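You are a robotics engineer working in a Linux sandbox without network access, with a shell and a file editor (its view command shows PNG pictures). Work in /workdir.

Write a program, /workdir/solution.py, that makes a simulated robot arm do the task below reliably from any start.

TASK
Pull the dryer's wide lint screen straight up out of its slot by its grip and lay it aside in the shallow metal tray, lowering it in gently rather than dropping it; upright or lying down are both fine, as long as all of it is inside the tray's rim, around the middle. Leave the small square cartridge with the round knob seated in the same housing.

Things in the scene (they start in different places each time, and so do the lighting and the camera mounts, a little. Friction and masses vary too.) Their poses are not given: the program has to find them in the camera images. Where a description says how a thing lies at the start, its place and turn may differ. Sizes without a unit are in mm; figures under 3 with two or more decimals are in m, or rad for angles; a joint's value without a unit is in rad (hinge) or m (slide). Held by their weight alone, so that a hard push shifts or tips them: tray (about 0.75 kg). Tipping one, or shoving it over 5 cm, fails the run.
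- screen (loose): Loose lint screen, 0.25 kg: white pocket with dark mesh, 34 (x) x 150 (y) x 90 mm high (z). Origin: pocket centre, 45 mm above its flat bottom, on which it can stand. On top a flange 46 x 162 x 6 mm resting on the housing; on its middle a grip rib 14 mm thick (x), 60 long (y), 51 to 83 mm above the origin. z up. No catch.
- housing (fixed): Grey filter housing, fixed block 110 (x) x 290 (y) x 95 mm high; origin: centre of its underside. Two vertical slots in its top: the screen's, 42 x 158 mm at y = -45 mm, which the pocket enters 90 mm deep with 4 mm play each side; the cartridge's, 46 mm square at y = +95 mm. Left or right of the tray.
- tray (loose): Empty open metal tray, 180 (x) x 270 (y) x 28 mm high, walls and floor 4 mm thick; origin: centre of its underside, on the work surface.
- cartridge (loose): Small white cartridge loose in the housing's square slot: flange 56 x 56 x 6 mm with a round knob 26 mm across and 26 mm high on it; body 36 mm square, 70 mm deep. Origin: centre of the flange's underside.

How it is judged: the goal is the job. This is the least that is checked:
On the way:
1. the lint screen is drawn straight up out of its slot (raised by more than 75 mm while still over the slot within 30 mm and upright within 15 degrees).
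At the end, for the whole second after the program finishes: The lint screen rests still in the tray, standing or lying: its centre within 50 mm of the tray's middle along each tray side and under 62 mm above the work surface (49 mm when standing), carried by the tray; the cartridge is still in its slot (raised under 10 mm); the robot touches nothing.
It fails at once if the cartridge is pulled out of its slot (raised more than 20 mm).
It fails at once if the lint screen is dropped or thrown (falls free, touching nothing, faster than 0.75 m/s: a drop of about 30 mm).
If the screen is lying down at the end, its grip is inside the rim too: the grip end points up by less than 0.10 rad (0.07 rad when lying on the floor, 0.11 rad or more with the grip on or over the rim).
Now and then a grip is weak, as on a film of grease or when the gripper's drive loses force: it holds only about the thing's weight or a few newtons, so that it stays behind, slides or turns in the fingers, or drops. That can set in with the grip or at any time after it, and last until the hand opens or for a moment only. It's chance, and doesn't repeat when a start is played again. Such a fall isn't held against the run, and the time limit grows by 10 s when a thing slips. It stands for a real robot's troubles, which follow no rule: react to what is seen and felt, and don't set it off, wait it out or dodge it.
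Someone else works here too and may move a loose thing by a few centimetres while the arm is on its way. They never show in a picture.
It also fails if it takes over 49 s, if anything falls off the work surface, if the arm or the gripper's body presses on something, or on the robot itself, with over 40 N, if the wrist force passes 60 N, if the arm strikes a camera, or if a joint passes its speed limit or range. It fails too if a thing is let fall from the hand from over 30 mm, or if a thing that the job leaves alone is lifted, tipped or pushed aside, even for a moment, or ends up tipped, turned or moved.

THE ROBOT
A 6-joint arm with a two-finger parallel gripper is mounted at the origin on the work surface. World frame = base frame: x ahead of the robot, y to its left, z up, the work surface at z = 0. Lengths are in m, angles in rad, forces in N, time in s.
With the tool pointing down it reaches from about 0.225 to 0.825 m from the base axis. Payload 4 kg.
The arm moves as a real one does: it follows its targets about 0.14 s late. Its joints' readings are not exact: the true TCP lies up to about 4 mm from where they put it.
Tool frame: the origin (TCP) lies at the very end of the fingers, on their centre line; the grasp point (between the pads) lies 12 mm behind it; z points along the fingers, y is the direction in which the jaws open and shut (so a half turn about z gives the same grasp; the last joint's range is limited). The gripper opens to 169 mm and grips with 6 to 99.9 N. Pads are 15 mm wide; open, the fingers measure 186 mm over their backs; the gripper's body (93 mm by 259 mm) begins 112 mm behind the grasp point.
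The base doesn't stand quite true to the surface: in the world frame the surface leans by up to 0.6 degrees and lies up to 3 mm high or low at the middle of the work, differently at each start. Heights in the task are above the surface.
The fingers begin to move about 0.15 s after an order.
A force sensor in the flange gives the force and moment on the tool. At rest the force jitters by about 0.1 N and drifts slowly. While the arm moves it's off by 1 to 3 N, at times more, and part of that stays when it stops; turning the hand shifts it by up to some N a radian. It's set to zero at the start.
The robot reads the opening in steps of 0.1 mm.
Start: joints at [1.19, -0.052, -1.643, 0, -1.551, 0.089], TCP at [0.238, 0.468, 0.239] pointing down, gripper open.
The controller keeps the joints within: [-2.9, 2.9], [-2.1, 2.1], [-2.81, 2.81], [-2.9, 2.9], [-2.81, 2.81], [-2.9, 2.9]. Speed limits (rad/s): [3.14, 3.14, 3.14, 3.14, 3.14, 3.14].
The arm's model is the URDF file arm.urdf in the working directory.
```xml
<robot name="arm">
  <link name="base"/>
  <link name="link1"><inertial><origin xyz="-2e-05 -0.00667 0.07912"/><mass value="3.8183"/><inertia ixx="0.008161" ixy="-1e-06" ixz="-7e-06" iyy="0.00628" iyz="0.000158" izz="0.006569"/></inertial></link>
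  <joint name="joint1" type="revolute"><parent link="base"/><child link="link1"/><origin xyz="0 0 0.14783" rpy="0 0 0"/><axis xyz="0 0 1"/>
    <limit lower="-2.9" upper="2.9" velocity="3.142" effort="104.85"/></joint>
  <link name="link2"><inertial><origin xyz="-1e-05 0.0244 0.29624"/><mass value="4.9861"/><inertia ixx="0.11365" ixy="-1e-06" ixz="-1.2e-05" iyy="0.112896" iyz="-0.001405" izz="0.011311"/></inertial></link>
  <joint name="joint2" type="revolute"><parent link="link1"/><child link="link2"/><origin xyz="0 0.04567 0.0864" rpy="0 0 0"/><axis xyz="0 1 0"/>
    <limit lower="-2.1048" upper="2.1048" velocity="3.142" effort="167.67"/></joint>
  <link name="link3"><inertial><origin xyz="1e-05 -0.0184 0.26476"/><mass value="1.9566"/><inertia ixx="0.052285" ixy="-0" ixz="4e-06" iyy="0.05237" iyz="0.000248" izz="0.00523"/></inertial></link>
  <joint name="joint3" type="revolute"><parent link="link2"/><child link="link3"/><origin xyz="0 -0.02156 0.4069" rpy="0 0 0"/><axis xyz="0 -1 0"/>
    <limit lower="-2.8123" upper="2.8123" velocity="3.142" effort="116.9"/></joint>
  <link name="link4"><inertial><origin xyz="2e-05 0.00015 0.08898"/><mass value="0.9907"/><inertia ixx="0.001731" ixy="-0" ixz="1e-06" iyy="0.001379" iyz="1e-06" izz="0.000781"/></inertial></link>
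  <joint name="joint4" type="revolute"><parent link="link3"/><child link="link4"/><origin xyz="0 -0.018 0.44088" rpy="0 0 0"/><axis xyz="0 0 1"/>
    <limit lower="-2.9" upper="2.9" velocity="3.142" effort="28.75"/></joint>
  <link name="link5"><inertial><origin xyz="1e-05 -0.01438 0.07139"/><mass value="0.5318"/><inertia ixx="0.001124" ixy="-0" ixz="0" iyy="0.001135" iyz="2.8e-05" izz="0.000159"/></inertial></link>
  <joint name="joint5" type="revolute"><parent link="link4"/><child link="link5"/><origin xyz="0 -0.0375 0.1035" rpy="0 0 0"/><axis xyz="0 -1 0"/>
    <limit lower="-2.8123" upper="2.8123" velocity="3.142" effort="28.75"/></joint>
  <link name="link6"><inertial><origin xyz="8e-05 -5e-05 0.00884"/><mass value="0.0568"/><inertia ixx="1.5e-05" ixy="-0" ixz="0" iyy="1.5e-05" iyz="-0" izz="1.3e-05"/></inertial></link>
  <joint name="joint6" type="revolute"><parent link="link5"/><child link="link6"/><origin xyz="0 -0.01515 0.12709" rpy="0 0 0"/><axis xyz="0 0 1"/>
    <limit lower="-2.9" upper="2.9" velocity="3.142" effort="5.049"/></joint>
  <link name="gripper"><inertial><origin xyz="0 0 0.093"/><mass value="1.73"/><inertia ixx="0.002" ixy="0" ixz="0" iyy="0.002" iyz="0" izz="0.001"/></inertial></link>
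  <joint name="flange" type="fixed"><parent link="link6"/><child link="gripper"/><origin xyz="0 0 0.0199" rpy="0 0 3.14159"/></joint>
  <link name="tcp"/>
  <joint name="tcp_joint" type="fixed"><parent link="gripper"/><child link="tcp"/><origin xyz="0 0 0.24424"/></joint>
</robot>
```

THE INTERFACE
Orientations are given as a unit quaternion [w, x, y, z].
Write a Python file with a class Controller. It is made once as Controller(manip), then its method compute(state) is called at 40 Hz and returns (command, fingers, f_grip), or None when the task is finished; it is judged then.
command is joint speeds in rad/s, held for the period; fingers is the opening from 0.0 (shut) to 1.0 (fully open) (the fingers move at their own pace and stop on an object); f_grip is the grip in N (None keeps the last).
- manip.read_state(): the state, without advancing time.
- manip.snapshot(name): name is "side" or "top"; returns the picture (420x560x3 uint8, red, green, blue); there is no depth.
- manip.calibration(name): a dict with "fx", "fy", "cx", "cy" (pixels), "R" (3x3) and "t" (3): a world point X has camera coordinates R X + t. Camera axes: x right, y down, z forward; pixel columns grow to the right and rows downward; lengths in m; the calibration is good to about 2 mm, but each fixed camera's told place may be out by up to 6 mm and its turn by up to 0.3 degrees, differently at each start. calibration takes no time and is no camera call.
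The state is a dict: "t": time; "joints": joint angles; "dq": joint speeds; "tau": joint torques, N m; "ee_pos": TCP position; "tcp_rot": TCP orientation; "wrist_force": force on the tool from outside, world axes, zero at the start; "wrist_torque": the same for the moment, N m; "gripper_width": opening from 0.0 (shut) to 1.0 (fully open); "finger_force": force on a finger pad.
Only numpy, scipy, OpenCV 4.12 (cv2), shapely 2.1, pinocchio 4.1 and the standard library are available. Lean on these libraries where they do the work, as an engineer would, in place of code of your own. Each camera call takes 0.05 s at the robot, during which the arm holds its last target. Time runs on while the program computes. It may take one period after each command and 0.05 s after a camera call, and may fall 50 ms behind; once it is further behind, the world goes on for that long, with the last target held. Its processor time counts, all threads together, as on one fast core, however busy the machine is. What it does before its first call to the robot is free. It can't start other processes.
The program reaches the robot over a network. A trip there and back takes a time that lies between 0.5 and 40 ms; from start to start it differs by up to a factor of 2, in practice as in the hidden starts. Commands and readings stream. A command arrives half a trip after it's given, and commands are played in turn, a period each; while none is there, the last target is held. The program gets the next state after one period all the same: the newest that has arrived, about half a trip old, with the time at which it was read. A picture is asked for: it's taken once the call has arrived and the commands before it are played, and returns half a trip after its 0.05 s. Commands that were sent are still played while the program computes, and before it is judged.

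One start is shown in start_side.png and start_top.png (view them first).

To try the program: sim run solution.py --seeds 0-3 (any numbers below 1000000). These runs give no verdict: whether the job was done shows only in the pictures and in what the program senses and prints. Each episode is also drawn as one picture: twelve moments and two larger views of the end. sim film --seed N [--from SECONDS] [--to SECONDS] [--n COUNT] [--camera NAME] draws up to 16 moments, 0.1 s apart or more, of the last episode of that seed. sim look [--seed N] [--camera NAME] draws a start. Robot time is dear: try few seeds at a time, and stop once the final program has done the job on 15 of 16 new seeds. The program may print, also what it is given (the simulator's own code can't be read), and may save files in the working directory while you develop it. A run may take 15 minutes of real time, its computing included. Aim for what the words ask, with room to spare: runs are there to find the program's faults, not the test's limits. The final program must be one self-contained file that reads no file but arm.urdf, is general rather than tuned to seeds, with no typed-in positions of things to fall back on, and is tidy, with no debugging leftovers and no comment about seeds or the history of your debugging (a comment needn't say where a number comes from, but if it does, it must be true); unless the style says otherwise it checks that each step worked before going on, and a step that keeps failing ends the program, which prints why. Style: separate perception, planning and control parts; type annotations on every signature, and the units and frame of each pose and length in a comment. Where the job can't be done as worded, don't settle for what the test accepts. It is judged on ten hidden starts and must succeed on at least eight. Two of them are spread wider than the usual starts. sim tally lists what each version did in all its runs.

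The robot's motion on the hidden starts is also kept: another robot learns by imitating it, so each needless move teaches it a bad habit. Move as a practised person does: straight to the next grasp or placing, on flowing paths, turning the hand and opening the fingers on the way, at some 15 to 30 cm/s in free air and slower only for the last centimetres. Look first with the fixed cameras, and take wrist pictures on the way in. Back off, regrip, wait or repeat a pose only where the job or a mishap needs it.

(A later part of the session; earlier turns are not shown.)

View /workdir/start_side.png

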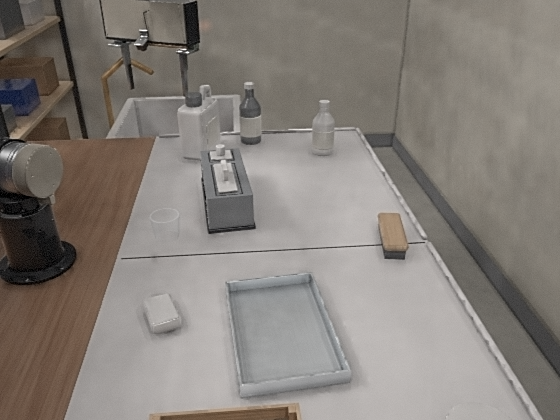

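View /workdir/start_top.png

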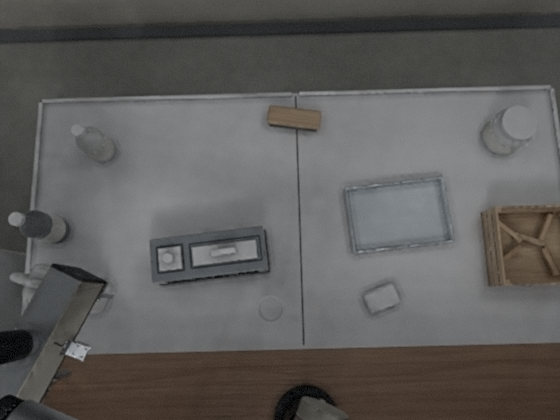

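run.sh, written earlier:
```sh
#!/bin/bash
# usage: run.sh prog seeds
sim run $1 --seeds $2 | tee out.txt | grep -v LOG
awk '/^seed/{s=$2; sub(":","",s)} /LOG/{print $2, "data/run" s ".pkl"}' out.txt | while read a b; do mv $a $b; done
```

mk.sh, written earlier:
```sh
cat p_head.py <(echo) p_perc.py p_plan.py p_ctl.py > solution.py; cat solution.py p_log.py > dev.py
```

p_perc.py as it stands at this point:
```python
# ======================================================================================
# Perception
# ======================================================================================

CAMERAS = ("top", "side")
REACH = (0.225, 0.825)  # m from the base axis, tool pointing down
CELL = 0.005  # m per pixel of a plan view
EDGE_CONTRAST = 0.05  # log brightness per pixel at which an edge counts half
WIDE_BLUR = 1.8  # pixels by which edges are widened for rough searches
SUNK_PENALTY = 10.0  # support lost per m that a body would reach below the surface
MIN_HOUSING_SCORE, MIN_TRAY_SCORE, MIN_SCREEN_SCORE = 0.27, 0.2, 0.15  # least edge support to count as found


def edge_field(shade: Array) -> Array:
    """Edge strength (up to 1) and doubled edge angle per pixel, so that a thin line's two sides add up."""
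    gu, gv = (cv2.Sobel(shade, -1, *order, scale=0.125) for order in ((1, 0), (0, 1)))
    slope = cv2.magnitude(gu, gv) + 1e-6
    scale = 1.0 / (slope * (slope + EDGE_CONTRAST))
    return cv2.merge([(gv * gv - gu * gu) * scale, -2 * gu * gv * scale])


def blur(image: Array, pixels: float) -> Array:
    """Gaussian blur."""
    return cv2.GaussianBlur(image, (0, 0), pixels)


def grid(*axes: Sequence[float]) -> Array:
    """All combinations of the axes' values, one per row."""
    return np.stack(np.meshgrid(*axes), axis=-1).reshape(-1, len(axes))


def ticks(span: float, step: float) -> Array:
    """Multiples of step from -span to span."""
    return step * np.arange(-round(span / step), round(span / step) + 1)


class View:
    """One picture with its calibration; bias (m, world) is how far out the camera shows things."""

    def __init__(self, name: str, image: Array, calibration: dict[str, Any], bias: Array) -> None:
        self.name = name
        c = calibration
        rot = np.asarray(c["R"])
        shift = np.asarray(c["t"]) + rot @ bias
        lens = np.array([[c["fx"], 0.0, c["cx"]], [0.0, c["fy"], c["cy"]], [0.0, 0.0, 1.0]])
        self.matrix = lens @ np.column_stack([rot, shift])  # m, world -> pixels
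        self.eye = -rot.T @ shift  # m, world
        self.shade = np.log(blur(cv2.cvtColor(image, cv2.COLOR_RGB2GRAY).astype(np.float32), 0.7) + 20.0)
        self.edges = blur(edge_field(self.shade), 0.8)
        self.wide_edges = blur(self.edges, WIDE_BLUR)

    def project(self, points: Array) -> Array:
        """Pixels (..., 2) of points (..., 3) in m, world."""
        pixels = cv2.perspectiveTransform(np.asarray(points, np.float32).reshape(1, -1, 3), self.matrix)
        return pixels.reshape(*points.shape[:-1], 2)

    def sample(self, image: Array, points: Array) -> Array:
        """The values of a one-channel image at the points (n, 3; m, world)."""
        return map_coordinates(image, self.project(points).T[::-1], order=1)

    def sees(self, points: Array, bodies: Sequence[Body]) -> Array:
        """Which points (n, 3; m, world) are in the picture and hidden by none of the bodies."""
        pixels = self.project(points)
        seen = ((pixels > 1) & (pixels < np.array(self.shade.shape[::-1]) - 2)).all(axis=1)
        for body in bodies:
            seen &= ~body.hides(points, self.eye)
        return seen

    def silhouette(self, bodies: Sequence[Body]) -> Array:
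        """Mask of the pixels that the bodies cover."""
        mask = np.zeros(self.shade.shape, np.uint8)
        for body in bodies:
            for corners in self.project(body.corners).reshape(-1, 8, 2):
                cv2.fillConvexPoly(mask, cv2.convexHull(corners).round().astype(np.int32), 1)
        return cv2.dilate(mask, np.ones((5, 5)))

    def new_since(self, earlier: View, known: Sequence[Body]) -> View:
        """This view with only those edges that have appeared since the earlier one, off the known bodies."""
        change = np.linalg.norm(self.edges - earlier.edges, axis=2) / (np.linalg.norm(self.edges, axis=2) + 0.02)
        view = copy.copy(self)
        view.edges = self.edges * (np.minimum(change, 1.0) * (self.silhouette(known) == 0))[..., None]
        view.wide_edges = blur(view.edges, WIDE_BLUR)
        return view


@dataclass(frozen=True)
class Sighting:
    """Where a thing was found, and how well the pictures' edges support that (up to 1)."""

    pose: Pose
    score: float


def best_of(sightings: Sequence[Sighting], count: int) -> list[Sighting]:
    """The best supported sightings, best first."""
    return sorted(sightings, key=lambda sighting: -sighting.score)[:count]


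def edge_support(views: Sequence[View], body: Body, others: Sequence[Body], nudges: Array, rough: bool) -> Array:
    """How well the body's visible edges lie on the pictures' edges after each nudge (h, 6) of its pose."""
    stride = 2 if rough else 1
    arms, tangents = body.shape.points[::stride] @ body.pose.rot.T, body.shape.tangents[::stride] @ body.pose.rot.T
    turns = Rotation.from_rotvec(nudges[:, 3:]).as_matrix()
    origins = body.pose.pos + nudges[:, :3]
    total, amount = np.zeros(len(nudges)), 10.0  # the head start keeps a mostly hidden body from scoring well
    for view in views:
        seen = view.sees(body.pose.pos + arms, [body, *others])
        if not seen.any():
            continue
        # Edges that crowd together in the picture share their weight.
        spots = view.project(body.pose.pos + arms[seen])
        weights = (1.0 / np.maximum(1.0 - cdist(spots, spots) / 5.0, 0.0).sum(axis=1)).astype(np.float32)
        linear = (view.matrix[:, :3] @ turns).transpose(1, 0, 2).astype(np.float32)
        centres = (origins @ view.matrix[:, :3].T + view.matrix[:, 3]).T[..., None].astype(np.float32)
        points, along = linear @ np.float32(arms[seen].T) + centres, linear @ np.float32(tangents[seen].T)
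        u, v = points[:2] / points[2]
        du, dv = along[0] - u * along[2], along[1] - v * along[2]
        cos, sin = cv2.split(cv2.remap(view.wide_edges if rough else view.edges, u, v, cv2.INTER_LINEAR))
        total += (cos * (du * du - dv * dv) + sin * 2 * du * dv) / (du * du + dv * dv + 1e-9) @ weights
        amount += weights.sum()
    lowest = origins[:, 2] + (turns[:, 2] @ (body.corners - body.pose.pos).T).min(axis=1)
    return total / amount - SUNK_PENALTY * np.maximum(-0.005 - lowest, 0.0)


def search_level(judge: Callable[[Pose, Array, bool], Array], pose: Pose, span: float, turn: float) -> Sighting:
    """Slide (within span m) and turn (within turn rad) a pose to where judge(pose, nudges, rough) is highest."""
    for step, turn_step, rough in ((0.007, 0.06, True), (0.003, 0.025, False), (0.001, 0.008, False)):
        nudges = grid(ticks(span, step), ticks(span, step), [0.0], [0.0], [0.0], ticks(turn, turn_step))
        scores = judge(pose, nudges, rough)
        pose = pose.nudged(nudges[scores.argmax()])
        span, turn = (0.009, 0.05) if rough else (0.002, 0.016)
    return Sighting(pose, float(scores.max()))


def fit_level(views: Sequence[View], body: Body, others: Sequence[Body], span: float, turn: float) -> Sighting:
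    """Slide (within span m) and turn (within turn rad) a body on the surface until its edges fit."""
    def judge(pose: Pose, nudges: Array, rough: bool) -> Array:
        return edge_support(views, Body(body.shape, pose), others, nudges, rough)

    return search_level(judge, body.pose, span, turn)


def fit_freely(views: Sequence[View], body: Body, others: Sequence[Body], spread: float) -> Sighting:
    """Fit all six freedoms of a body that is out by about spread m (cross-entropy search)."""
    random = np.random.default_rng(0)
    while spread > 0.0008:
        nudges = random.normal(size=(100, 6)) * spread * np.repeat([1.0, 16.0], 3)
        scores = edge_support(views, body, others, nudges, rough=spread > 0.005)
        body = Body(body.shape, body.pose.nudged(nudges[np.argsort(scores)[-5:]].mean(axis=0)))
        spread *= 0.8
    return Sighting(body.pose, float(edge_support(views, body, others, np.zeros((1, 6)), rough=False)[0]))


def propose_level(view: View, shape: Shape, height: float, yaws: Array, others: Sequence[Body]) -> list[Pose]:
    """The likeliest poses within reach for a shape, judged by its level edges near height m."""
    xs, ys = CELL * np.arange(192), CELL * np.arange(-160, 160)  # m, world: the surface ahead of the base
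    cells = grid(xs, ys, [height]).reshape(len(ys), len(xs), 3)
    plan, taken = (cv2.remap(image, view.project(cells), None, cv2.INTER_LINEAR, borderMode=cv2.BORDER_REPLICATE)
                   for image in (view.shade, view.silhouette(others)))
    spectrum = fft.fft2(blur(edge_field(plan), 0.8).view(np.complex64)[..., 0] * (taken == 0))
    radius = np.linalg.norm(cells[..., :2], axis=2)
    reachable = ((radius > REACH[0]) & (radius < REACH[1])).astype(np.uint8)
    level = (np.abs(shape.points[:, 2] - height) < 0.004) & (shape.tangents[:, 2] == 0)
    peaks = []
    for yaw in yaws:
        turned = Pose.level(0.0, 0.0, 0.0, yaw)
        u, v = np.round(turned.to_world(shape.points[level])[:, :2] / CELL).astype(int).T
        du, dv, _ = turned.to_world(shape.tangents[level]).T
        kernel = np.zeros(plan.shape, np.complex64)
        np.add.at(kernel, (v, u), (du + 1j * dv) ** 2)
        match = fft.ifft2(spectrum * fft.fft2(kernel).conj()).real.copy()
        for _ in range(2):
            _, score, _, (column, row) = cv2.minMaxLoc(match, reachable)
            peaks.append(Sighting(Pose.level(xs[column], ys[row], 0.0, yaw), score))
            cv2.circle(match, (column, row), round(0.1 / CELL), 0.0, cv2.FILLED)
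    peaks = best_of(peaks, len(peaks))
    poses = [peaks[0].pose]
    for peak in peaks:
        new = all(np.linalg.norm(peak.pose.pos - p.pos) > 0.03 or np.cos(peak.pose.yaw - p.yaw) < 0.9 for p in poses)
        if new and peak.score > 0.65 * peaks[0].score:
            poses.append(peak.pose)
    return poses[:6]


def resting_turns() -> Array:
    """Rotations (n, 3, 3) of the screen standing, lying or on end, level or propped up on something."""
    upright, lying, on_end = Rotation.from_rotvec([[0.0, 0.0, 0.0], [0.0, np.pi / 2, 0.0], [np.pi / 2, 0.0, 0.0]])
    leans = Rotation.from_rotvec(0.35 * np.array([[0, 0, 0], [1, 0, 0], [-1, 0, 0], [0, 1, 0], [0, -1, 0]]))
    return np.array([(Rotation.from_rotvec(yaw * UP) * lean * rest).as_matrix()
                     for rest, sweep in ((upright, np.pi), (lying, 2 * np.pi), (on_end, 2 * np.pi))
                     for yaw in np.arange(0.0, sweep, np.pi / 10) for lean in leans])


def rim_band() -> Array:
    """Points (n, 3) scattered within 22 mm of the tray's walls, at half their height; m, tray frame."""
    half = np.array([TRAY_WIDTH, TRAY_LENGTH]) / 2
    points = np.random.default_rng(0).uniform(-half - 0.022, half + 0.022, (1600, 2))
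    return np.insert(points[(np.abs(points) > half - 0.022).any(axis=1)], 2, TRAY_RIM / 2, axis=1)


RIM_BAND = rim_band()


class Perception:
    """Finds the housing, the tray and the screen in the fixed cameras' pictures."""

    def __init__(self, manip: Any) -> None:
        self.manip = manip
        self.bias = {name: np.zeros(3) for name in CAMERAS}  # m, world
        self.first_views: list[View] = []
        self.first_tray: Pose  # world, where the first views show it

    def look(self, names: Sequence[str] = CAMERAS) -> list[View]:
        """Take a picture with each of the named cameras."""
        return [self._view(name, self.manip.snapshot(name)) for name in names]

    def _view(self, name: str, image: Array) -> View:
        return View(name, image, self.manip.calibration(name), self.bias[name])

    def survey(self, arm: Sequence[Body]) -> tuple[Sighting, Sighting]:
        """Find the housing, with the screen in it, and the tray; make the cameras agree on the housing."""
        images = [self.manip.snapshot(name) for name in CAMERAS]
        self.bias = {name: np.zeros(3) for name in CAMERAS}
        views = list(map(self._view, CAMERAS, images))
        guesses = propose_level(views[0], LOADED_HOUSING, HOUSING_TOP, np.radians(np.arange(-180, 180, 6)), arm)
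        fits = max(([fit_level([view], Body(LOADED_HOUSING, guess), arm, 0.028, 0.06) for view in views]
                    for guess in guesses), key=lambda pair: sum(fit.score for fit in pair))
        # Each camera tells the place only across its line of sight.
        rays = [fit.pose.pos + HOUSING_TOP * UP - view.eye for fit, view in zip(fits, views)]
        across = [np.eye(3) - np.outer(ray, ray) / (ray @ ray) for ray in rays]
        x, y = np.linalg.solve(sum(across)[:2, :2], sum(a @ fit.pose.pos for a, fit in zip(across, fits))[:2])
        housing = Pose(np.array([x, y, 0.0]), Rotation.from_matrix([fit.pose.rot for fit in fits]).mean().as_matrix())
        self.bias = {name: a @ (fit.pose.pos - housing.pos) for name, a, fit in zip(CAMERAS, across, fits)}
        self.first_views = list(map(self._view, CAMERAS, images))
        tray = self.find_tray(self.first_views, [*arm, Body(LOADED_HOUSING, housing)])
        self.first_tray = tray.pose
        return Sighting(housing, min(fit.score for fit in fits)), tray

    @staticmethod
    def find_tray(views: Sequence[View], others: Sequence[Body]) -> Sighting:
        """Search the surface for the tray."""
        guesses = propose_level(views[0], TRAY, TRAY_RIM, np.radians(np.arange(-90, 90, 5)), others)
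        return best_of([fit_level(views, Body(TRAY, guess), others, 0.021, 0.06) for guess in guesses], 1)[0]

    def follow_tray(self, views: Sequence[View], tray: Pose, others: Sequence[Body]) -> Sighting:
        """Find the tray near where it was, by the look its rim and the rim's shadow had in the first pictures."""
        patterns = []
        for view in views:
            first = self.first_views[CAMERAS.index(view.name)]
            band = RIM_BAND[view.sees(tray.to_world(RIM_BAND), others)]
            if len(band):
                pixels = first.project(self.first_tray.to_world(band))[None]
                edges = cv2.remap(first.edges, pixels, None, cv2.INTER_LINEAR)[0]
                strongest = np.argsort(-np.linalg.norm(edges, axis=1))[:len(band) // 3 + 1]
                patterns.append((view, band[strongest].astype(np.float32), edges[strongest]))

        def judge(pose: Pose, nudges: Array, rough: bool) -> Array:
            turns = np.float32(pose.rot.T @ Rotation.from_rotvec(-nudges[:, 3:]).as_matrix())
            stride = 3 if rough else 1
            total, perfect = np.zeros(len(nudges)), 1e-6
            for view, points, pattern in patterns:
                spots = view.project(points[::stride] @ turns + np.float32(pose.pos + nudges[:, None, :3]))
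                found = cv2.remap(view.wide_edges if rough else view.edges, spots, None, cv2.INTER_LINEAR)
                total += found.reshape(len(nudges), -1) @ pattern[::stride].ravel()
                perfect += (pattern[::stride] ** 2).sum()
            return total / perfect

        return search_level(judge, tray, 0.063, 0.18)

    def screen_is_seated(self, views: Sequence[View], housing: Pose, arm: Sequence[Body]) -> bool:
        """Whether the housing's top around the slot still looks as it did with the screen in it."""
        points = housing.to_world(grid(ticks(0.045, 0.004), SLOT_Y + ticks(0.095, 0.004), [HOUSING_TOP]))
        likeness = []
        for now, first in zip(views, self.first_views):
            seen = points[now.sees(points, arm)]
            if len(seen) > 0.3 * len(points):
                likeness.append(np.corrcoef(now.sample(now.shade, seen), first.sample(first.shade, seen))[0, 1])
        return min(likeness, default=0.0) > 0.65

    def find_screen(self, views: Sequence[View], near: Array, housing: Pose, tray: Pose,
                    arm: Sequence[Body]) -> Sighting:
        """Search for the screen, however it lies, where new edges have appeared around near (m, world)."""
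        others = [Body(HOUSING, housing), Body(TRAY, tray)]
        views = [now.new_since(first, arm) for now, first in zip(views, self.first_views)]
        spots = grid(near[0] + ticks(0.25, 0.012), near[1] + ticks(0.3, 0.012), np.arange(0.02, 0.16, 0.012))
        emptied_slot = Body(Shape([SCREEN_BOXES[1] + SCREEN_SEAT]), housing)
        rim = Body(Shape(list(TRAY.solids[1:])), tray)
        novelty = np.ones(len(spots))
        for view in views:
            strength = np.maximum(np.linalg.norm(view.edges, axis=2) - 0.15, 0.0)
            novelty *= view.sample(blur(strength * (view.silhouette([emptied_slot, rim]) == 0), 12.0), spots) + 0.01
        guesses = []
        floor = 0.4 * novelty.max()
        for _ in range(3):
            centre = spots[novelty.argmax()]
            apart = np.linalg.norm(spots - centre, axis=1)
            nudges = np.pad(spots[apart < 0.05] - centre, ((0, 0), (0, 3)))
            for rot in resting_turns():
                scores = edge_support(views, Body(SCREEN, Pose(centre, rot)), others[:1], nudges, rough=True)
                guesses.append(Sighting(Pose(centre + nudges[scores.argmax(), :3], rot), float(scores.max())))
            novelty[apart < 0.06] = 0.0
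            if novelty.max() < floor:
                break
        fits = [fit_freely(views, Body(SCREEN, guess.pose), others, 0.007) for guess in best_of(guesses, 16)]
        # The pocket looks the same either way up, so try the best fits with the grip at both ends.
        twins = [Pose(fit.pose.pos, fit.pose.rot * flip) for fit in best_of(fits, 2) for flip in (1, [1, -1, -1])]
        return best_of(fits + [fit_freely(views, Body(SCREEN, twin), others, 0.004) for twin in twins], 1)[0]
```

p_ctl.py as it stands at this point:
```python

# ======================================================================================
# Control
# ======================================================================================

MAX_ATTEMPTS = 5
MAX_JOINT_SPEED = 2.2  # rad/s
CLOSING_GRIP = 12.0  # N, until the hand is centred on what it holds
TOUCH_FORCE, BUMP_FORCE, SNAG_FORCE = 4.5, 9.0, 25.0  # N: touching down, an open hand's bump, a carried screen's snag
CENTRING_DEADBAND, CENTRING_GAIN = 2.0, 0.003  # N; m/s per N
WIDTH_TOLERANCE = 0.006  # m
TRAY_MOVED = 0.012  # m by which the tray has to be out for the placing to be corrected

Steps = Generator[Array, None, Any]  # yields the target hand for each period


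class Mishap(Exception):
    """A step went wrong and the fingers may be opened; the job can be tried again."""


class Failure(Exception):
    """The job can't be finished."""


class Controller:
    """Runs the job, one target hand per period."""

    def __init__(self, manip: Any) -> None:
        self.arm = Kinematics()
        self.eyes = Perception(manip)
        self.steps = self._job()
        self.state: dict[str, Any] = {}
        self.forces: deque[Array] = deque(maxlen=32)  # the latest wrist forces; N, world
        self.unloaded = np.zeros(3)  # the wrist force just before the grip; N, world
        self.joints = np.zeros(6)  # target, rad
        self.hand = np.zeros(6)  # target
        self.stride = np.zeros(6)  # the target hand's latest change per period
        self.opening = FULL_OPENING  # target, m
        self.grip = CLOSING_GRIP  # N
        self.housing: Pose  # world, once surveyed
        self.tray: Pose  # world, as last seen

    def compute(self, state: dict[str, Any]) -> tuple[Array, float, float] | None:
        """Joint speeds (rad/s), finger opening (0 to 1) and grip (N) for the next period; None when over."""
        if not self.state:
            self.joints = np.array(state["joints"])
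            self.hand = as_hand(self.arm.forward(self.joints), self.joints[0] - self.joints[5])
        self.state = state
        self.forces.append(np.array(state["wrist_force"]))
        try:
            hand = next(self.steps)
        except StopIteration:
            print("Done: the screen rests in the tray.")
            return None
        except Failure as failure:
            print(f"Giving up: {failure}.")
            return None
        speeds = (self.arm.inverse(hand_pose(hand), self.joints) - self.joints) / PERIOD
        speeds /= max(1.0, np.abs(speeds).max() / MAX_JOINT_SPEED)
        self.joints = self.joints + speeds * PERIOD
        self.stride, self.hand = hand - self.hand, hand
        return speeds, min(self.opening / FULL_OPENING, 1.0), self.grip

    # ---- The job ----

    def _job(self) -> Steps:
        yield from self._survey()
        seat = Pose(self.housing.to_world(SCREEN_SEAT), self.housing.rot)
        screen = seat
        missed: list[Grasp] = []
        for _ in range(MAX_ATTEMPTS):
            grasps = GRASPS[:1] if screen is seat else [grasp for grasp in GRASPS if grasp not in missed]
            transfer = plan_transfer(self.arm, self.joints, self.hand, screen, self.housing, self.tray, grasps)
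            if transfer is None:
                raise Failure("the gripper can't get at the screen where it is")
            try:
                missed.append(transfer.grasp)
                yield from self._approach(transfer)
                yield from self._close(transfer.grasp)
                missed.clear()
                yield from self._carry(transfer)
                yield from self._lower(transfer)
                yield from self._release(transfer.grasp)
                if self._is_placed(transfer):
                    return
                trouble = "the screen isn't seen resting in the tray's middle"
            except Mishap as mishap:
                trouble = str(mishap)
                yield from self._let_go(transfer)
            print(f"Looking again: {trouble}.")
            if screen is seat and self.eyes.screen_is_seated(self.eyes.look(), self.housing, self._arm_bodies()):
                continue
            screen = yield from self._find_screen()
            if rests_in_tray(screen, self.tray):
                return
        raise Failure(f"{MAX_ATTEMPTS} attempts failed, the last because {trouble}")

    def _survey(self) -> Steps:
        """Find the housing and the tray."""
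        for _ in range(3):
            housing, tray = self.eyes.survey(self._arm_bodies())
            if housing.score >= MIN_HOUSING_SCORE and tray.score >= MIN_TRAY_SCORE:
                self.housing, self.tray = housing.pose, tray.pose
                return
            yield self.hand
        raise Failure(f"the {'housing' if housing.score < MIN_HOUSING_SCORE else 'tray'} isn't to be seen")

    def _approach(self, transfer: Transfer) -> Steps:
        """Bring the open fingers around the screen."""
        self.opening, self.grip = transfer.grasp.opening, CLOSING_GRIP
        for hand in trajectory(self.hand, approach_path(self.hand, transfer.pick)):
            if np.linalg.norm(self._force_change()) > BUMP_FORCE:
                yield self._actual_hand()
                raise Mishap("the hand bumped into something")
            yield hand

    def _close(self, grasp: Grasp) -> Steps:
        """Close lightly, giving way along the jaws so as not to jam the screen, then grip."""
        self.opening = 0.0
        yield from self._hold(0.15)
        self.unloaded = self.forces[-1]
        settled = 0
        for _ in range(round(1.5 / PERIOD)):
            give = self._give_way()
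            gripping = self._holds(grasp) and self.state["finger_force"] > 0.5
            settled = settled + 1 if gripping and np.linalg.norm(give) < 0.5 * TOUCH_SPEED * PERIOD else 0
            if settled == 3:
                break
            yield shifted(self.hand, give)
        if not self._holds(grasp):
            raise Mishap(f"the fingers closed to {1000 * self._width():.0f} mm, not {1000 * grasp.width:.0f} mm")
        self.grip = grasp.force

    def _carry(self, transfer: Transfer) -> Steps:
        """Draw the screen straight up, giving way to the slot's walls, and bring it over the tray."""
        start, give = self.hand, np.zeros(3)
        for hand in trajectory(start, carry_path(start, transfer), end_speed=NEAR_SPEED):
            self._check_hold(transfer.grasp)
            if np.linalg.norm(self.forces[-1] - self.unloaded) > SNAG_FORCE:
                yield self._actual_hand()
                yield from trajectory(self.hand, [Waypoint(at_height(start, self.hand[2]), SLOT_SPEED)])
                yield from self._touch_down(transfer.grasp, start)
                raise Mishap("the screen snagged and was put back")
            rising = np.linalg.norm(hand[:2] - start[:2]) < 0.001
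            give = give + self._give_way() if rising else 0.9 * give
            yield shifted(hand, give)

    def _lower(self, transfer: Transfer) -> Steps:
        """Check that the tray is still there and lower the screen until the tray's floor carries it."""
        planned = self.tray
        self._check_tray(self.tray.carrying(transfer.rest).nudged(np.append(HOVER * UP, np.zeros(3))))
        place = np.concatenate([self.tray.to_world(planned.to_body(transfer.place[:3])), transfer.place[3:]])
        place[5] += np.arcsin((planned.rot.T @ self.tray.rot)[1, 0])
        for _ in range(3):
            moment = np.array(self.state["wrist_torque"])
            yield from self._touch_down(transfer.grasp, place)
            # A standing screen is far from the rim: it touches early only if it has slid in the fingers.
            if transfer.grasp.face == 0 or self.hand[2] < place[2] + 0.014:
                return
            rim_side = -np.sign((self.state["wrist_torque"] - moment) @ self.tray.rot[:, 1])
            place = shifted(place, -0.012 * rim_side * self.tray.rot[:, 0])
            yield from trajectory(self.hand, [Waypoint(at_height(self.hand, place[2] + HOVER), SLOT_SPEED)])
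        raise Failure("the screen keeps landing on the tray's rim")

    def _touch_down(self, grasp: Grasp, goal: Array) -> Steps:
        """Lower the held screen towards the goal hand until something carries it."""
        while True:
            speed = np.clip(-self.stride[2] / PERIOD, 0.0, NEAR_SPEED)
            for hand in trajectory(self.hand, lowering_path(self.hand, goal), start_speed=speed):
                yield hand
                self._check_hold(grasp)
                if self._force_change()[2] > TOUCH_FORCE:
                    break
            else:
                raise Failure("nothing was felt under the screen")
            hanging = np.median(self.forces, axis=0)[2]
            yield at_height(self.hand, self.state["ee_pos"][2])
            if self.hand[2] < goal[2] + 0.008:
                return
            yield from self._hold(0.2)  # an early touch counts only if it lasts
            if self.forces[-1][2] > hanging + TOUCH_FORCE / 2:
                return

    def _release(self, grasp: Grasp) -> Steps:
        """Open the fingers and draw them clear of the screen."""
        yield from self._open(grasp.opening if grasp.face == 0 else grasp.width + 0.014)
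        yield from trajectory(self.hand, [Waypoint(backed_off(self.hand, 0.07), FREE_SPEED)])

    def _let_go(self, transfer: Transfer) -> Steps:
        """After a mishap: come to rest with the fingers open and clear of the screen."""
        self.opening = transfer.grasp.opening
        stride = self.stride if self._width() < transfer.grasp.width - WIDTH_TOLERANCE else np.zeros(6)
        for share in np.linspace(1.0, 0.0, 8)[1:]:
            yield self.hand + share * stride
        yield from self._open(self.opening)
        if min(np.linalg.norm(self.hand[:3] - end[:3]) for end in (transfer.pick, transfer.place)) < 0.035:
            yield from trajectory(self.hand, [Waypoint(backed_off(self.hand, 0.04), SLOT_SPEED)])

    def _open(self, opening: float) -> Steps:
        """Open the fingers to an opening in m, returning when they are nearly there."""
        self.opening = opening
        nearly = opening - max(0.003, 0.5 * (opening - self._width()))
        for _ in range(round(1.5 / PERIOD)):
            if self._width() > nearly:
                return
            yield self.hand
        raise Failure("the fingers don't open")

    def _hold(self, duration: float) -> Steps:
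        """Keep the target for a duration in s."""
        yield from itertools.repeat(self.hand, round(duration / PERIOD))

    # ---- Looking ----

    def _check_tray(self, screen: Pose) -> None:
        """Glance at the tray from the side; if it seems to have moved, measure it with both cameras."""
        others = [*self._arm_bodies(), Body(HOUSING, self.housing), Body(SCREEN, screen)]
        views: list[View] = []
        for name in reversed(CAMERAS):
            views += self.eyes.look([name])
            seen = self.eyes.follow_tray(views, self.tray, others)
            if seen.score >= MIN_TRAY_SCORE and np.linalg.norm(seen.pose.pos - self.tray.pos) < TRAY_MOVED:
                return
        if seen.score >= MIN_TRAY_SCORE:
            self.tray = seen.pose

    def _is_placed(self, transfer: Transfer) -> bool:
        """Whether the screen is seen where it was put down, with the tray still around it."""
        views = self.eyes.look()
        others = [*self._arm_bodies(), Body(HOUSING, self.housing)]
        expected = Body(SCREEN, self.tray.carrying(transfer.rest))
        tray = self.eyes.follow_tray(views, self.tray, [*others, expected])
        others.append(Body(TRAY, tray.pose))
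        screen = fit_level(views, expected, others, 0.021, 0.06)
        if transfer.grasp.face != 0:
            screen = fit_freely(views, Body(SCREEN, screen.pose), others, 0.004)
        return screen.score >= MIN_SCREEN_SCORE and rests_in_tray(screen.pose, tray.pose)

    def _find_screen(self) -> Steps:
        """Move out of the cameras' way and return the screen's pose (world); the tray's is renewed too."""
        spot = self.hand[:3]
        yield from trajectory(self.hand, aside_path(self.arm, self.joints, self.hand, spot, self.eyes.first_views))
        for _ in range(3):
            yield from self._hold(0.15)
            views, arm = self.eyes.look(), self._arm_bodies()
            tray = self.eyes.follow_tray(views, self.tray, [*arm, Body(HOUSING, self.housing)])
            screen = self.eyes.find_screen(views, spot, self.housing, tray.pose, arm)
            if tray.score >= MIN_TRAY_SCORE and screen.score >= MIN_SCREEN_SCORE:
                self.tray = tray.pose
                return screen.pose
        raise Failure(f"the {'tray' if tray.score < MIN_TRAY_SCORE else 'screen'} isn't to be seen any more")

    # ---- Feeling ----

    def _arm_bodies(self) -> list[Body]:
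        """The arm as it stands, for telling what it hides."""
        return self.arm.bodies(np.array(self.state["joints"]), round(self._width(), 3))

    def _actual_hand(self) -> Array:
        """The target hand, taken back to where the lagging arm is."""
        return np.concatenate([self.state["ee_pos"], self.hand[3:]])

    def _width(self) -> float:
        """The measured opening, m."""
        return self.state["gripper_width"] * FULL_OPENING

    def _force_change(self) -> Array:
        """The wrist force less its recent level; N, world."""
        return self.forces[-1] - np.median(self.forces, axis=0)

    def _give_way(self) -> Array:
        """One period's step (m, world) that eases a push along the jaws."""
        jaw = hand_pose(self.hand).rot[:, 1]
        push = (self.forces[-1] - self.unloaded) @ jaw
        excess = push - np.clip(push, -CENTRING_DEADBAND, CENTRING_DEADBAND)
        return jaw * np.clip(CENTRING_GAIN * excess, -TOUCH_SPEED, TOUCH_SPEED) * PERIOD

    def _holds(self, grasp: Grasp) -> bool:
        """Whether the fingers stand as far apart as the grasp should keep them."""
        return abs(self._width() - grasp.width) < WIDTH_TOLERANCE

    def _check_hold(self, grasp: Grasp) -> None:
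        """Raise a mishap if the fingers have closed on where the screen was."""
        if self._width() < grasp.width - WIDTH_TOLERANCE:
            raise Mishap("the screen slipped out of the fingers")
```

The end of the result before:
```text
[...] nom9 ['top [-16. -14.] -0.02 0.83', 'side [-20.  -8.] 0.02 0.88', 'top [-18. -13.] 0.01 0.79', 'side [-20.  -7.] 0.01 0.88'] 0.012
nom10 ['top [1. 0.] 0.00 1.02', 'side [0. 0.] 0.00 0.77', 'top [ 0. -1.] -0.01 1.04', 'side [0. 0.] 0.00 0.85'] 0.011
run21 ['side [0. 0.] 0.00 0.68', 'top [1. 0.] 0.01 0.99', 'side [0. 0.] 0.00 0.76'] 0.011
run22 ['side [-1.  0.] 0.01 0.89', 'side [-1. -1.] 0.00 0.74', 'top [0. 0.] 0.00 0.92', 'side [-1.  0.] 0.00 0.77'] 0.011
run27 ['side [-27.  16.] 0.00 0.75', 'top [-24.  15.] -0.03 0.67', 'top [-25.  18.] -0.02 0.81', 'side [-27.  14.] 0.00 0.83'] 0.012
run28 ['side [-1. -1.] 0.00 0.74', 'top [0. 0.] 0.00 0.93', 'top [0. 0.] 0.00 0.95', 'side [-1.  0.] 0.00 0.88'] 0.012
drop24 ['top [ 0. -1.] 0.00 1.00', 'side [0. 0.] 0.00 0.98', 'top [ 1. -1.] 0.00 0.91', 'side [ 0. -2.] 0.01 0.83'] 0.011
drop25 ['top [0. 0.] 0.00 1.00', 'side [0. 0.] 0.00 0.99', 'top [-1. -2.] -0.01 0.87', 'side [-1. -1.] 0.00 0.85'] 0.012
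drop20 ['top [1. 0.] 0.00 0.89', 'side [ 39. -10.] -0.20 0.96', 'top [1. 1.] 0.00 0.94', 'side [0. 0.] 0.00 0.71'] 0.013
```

```bash
cd /workdir; python - <<'E'
s=open('p_perc.py').read()
s=s.replace("RIM_BAND[view.sees(tray.to_world(RIM_BAND), others)]","RIM_BAND[np.all([view.sees(at.to_world(RIM_BAND), others) for at in (tray, self.first_tray)], 0)]")
s=s.replace("to count as found\n","to count as found\nMIN_TRAY_LIKENESS = 0.4  # least match with the tray's first look to count as found again\n")
open('p_perc.py','w').write(s)
s=open('p_ctl.py').read()
a=s.index("    # ---- Looking"); s=s[:a]+s[a:].replace("MIN_TRAY_SCORE","MIN_TRAY_LIKENESS")
open('p_ctl.py','w').write(s)
E
cat > p_inj.py <<'E'
_n=int(np.random.default_rng().uniform(35,105)); _c=[0]
def _inject(s,st,r):
    if _c[0] or st['finger_force']>20: _c[0]+=1
    if _c[0]==_n: print('  . INJECT',_n,round(st['t'],2))
    if _n<=_c[0]<_n+9: return r[0],.019/.169,r[2]
    return r
E
echo 'cat dev.py p_inj.py > inj.py' >> mk.sh; bash mk.sh; ./run.sh inj.py 30-37
```

```text
seed 30: ran (10.21 s, 1.11 s of it while the program computed)
  peaks (forces smoothed over 0.04 s; joint_speed as a share of its limit): {'wrist_N': 5.56, 'joint_speed': 0.29}
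  printed:
      . plan w=0.014 o=0.050 pick=[0.493, 0.148, 0.11, 0.0, 0.0, 1.623] place=[0.551, -0.279, 0.109, 0.0, 0.0, 1.379]
      . INJECT 82 5.38
    Looking again: the screen slipped out of the fingers.
      . tray 2v d=[0. 0.] 0.00 sc=0.86
      . rests True [-15.  16.  48.] up=[ 0.   -0.02  1.  ]
    Done: the screen rests in the tray.
seed 31: ran (19.7 s, 1.6 s of it while the program computed)
  peaks (forces smoothed over 0.04 s; joint_speed as a share of its limit): {'wrist_N': 11.15, 'joint_speed': 0.3}; upsets: ['tray was moved 18 mm at 15.1 s']
  printed:
      . plan w=0.014 o=0.050 pick=[0.443, -0.311, 0.11, 0.0, 0.0, 1.558] place=[0.568, 0.216, 0.109, 0.0, 0.0, 1.413]
      . INJECT 50 5.99
    Looking again: the screen slipped out of the fingers.
      . tray 2v d=[ 0. -1.] 0.00 sc=0.99
      . rests False [  77. -396.   21.] up=[-1.   -0.02  0.09]
      . plan w=0.128 o=0.164 pick=[0.602, -0.188, 0.014, -0.015, -0.094, 1.607] place=[0.569, 0.215, 0.017, -0.01, -0.065, 1.413]
      . tray 1v d=[ 0. 18.] 0.00 sc=0.91
      . tray 2v d=[ 0. 18.] 0.00 sc=0.93
      . release t=17.40 z=20.1
      . tray 2v d=[1. 0.] 0.00 sc=0.92
      . screen 2v d=[-1.  1.] sc=0.48
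      . rests True [-21.  -2.  27.] up=[-1.   -0.04  0.06]
    Done: the screen rests in the tray.
seed 32: ran (12.19 s, 1.27 s of it while the program computed)
  peaks (forces smoothed over 0.04 s; joint_speed as a share of its limit): {'wrist_N': 5.06, 'joint_speed': 0.24}
  printed:
      . plan w=0.014 o=0.050 pick=[0.673, -0.219, 0.11, 0.0, 0.0, 1.479] place=[0.504, 0.199, 0.109, 0.0, 0.0, 1.65]
      . INJECT 95 7.12
    Looking again: the screen slipped out of the fingers.
      . tray 2v d=[0. 1.] 0.01 sc=0.81
      . rests True [ 8. 31. 49.] up=[-0.01 -0.1   1.  ]
    Done: the screen rests in the tray.
seed 33: ran (20.05 s, 1.55 s of it while the program computed)
  peaks (forces smoothed over 0.04 s; joint_speed as a share of its limit): {'wrist_N': 10.8, 'joint_speed': 0.26}; upsets: ['tray was moved 18 mm at 15.6 s']
  printed:
      . plan w=0.014 o=0.050 pick=[0.6, -0.277, 0.11, 0.0, 0.0, 1.445] place=[0.511, 0.133, 0.109, 0.0, 0.0, 1.571]
      . INJECT 55 6.17
    Looking again: the screen slipped out of the fingers.
      . tray 2v d=[ 0. -1.] 0.00 sc=0.96
      . rests False [ -29. -266.   21.] up=[-1.    0.02  0.07]
      . plan w=0.128 o=0.164 pick=[0.465, -0.122, 0.015, 0.331, -0.065, 1.164] place=[0.51, 0.136, 0.018, 0.35, 0.063, 1.559]
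      . tray 1v d=[19. -1.] -0.01 sc=0.93
      . tray 2v d=[19.  2.] 0.00 sc=0.98
      . release t=17.72 z=18.0
      . tray 2v d=[-1. -2.] -0.01 sc=0.98
      . screen 2v d=[-3.  0.] sc=0.43
      . rests True [17.  1. 24.] up=[-1.    0.02  0.07]
    Done: the screen rests in the tray.
seed 34: ran (11.0 s, 1.25 s of it while the program computed)
  peaks (forces smoothed over 0.04 s; joint_speed as a share of its limit): {'wrist_N': 4.82, 'joint_speed': 0.32}
  printed:
      . plan w=0.014 o=0.050 pick=[0.458, 0.225, 0.11, 0.0, 0.0, 1.654] place=[0.55, -0.269, 0.109, 0.0, 0.0, 1.762]
      . INJECT 101 5.61
    Looking again: the screen slipped out of the fingers.
      . tray 2v d=[ 0. -5.] 0.01 sc=0.86
      . rests True [-20. -37.  43.] up=[0.01 0.03 1.  ]
    Done: the screen rests in the tray.
seed 35: ran (21.89 s, 1.5 s of it while the program computed)
  peaks (forces smoothed over 0.04 s; joint_speed as a share of its limit): {'wrist_N': 8.28, 'joint_speed': 0.38}; upsets: ['tray was moved 22 mm at 1.6 s']
  printed:
      . plan w=0.014 o=0.050 pick=[0.594, -0.337, 0.11, 0.0, 0.0, 1.797] place=[0.537, 0.282, 0.109, 0.0, 0.0, 1.778]
      . INJECT 94 7.55
    Looking again: the screen slipped out of the fingers.
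      . tray 2v d=[  4. -22.] 0.00 sc=0.74
      . rests False [ -11. -221.   75.] up=[0.   1.   0.04]
      . plan w=0.014 o=0.050 pick=[0.563, -0.021, 0.069, 0.725, -0.146, 1.372] place=[0.543, 0.252, 0.113, -0.773, -0.163, 1.778]
      . tray 1v d=[ 1. -4.] 0.01 sc=0.84
      . release t=19.56 z=118.3
      . tray 2v d=[ 0. -1.] 0.00 sc=0.79
      . screen 2v d=[-1. -4.] sc=0.27
      . rests True [-2. -3. 49.] up=[0. 0. 1.]
    Done: the screen rests in the tray.
seed 36: ran (18.77 s, 1.45 s of it while the program computed)
  peaks (forces smoothed over 0.04 s; joint_speed as a share of its limit): {'wrist_N': 9.16, 'joint_speed': 0.35}
  printed:
      . plan w=0.014 o=0.050 pick=[0.501, 0.173, 0.11, 0.0, 0.0, 1.519] place=[0.643, -0.261, 0.109, 0.0, 0.0, 1.762]
      . INJECT 75 5.09
    Looking again: the screen slipped out of the fingers.
      . tray 2v d=[0. 0.] 0.00 sc=0.96
      . rests False [-21. 208.  77.] up=[0.01 1.   0.07]
      . plan w=0.014 o=0.050 pick=[0.582, 0.003, 0.073, -0.714, -0.003, 1.589] place=[0.641, -0.253, 0.113, 0.776, 0.15, 1.762]
      . tray 1v d=[0. 0.] 0.00 sc=0.76
      . release t=16.50 z=106.3
      . tray 2v d=[0. 0.] 0.00 sc=0.92
      . screen 2v d=[-6. -4.] sc=0.35
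      . rests True [-7. -3. 49.] up=[0. 0. 1.]
    Done: the screen rests in the tray.
seed 37: ran (19.17 s, 1.25 s of it while the program computed)
  peaks (forces smoothed over 0.04 s; joint_speed as a share of its limit): {'wrist_N': 5.27, 'joint_speed': 0.31}
  printed:
      . plan w=0.014 o=0.050 pick=[0.469, -0.353, 0.11, 0.0, 0.0, 1.672] place=[0.47, 0.174, 0.109, 0.0, 0.0, 1.352]
      . INJECT 40 5.91
    Looking again: the screen slipped out of the fingers.
      . tray 2v d=[0. 0.] 0.00 sc=0.99
      . rests False [ 111. -502.  108.] up=[0.02 0.59 0.8 ]
      . plan w=0.014 o=0.050 pick=[0.473, -0.38, 0.154, 0.287, 0.016, 1.689] place=[0.469, 0.17, 0.11, -0.342, 0.076, 1.352]
      . tray 1v d=[ 0. -1.] 0.01 sc=0.96
      . release t=16.91 z=111.8
      . tray 2v d=[0. 0.] 0.00 sc=0.91
      . screen 2v d=[ 0. -8.] sc=0.23
      . rests True [ 2. -8. 49.] up=[0. 0. 1.]
    Done: the screen rests in the tray.
seed 30 drawn, picture: /workdir/pics/film_37_30.png
seed 31 drawn, picture: /workdir/pics/film_37_31.png
seed 32 drawn, picture: /workdir/pics/film_37_32.png
seed 33 drawn, picture: /workdir/pics/film_37_33.png
seed 34 drawn, picture: /workdir/pics/film_37_34.png
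seed 35 drawn, picture: /workdir/pics/film_37_35.png
seed 36 drawn, picture: /workdir/pics/film_37_36.png
seed 37 drawn, picture: /workdir/pics/film_37_37.png
8 run
```

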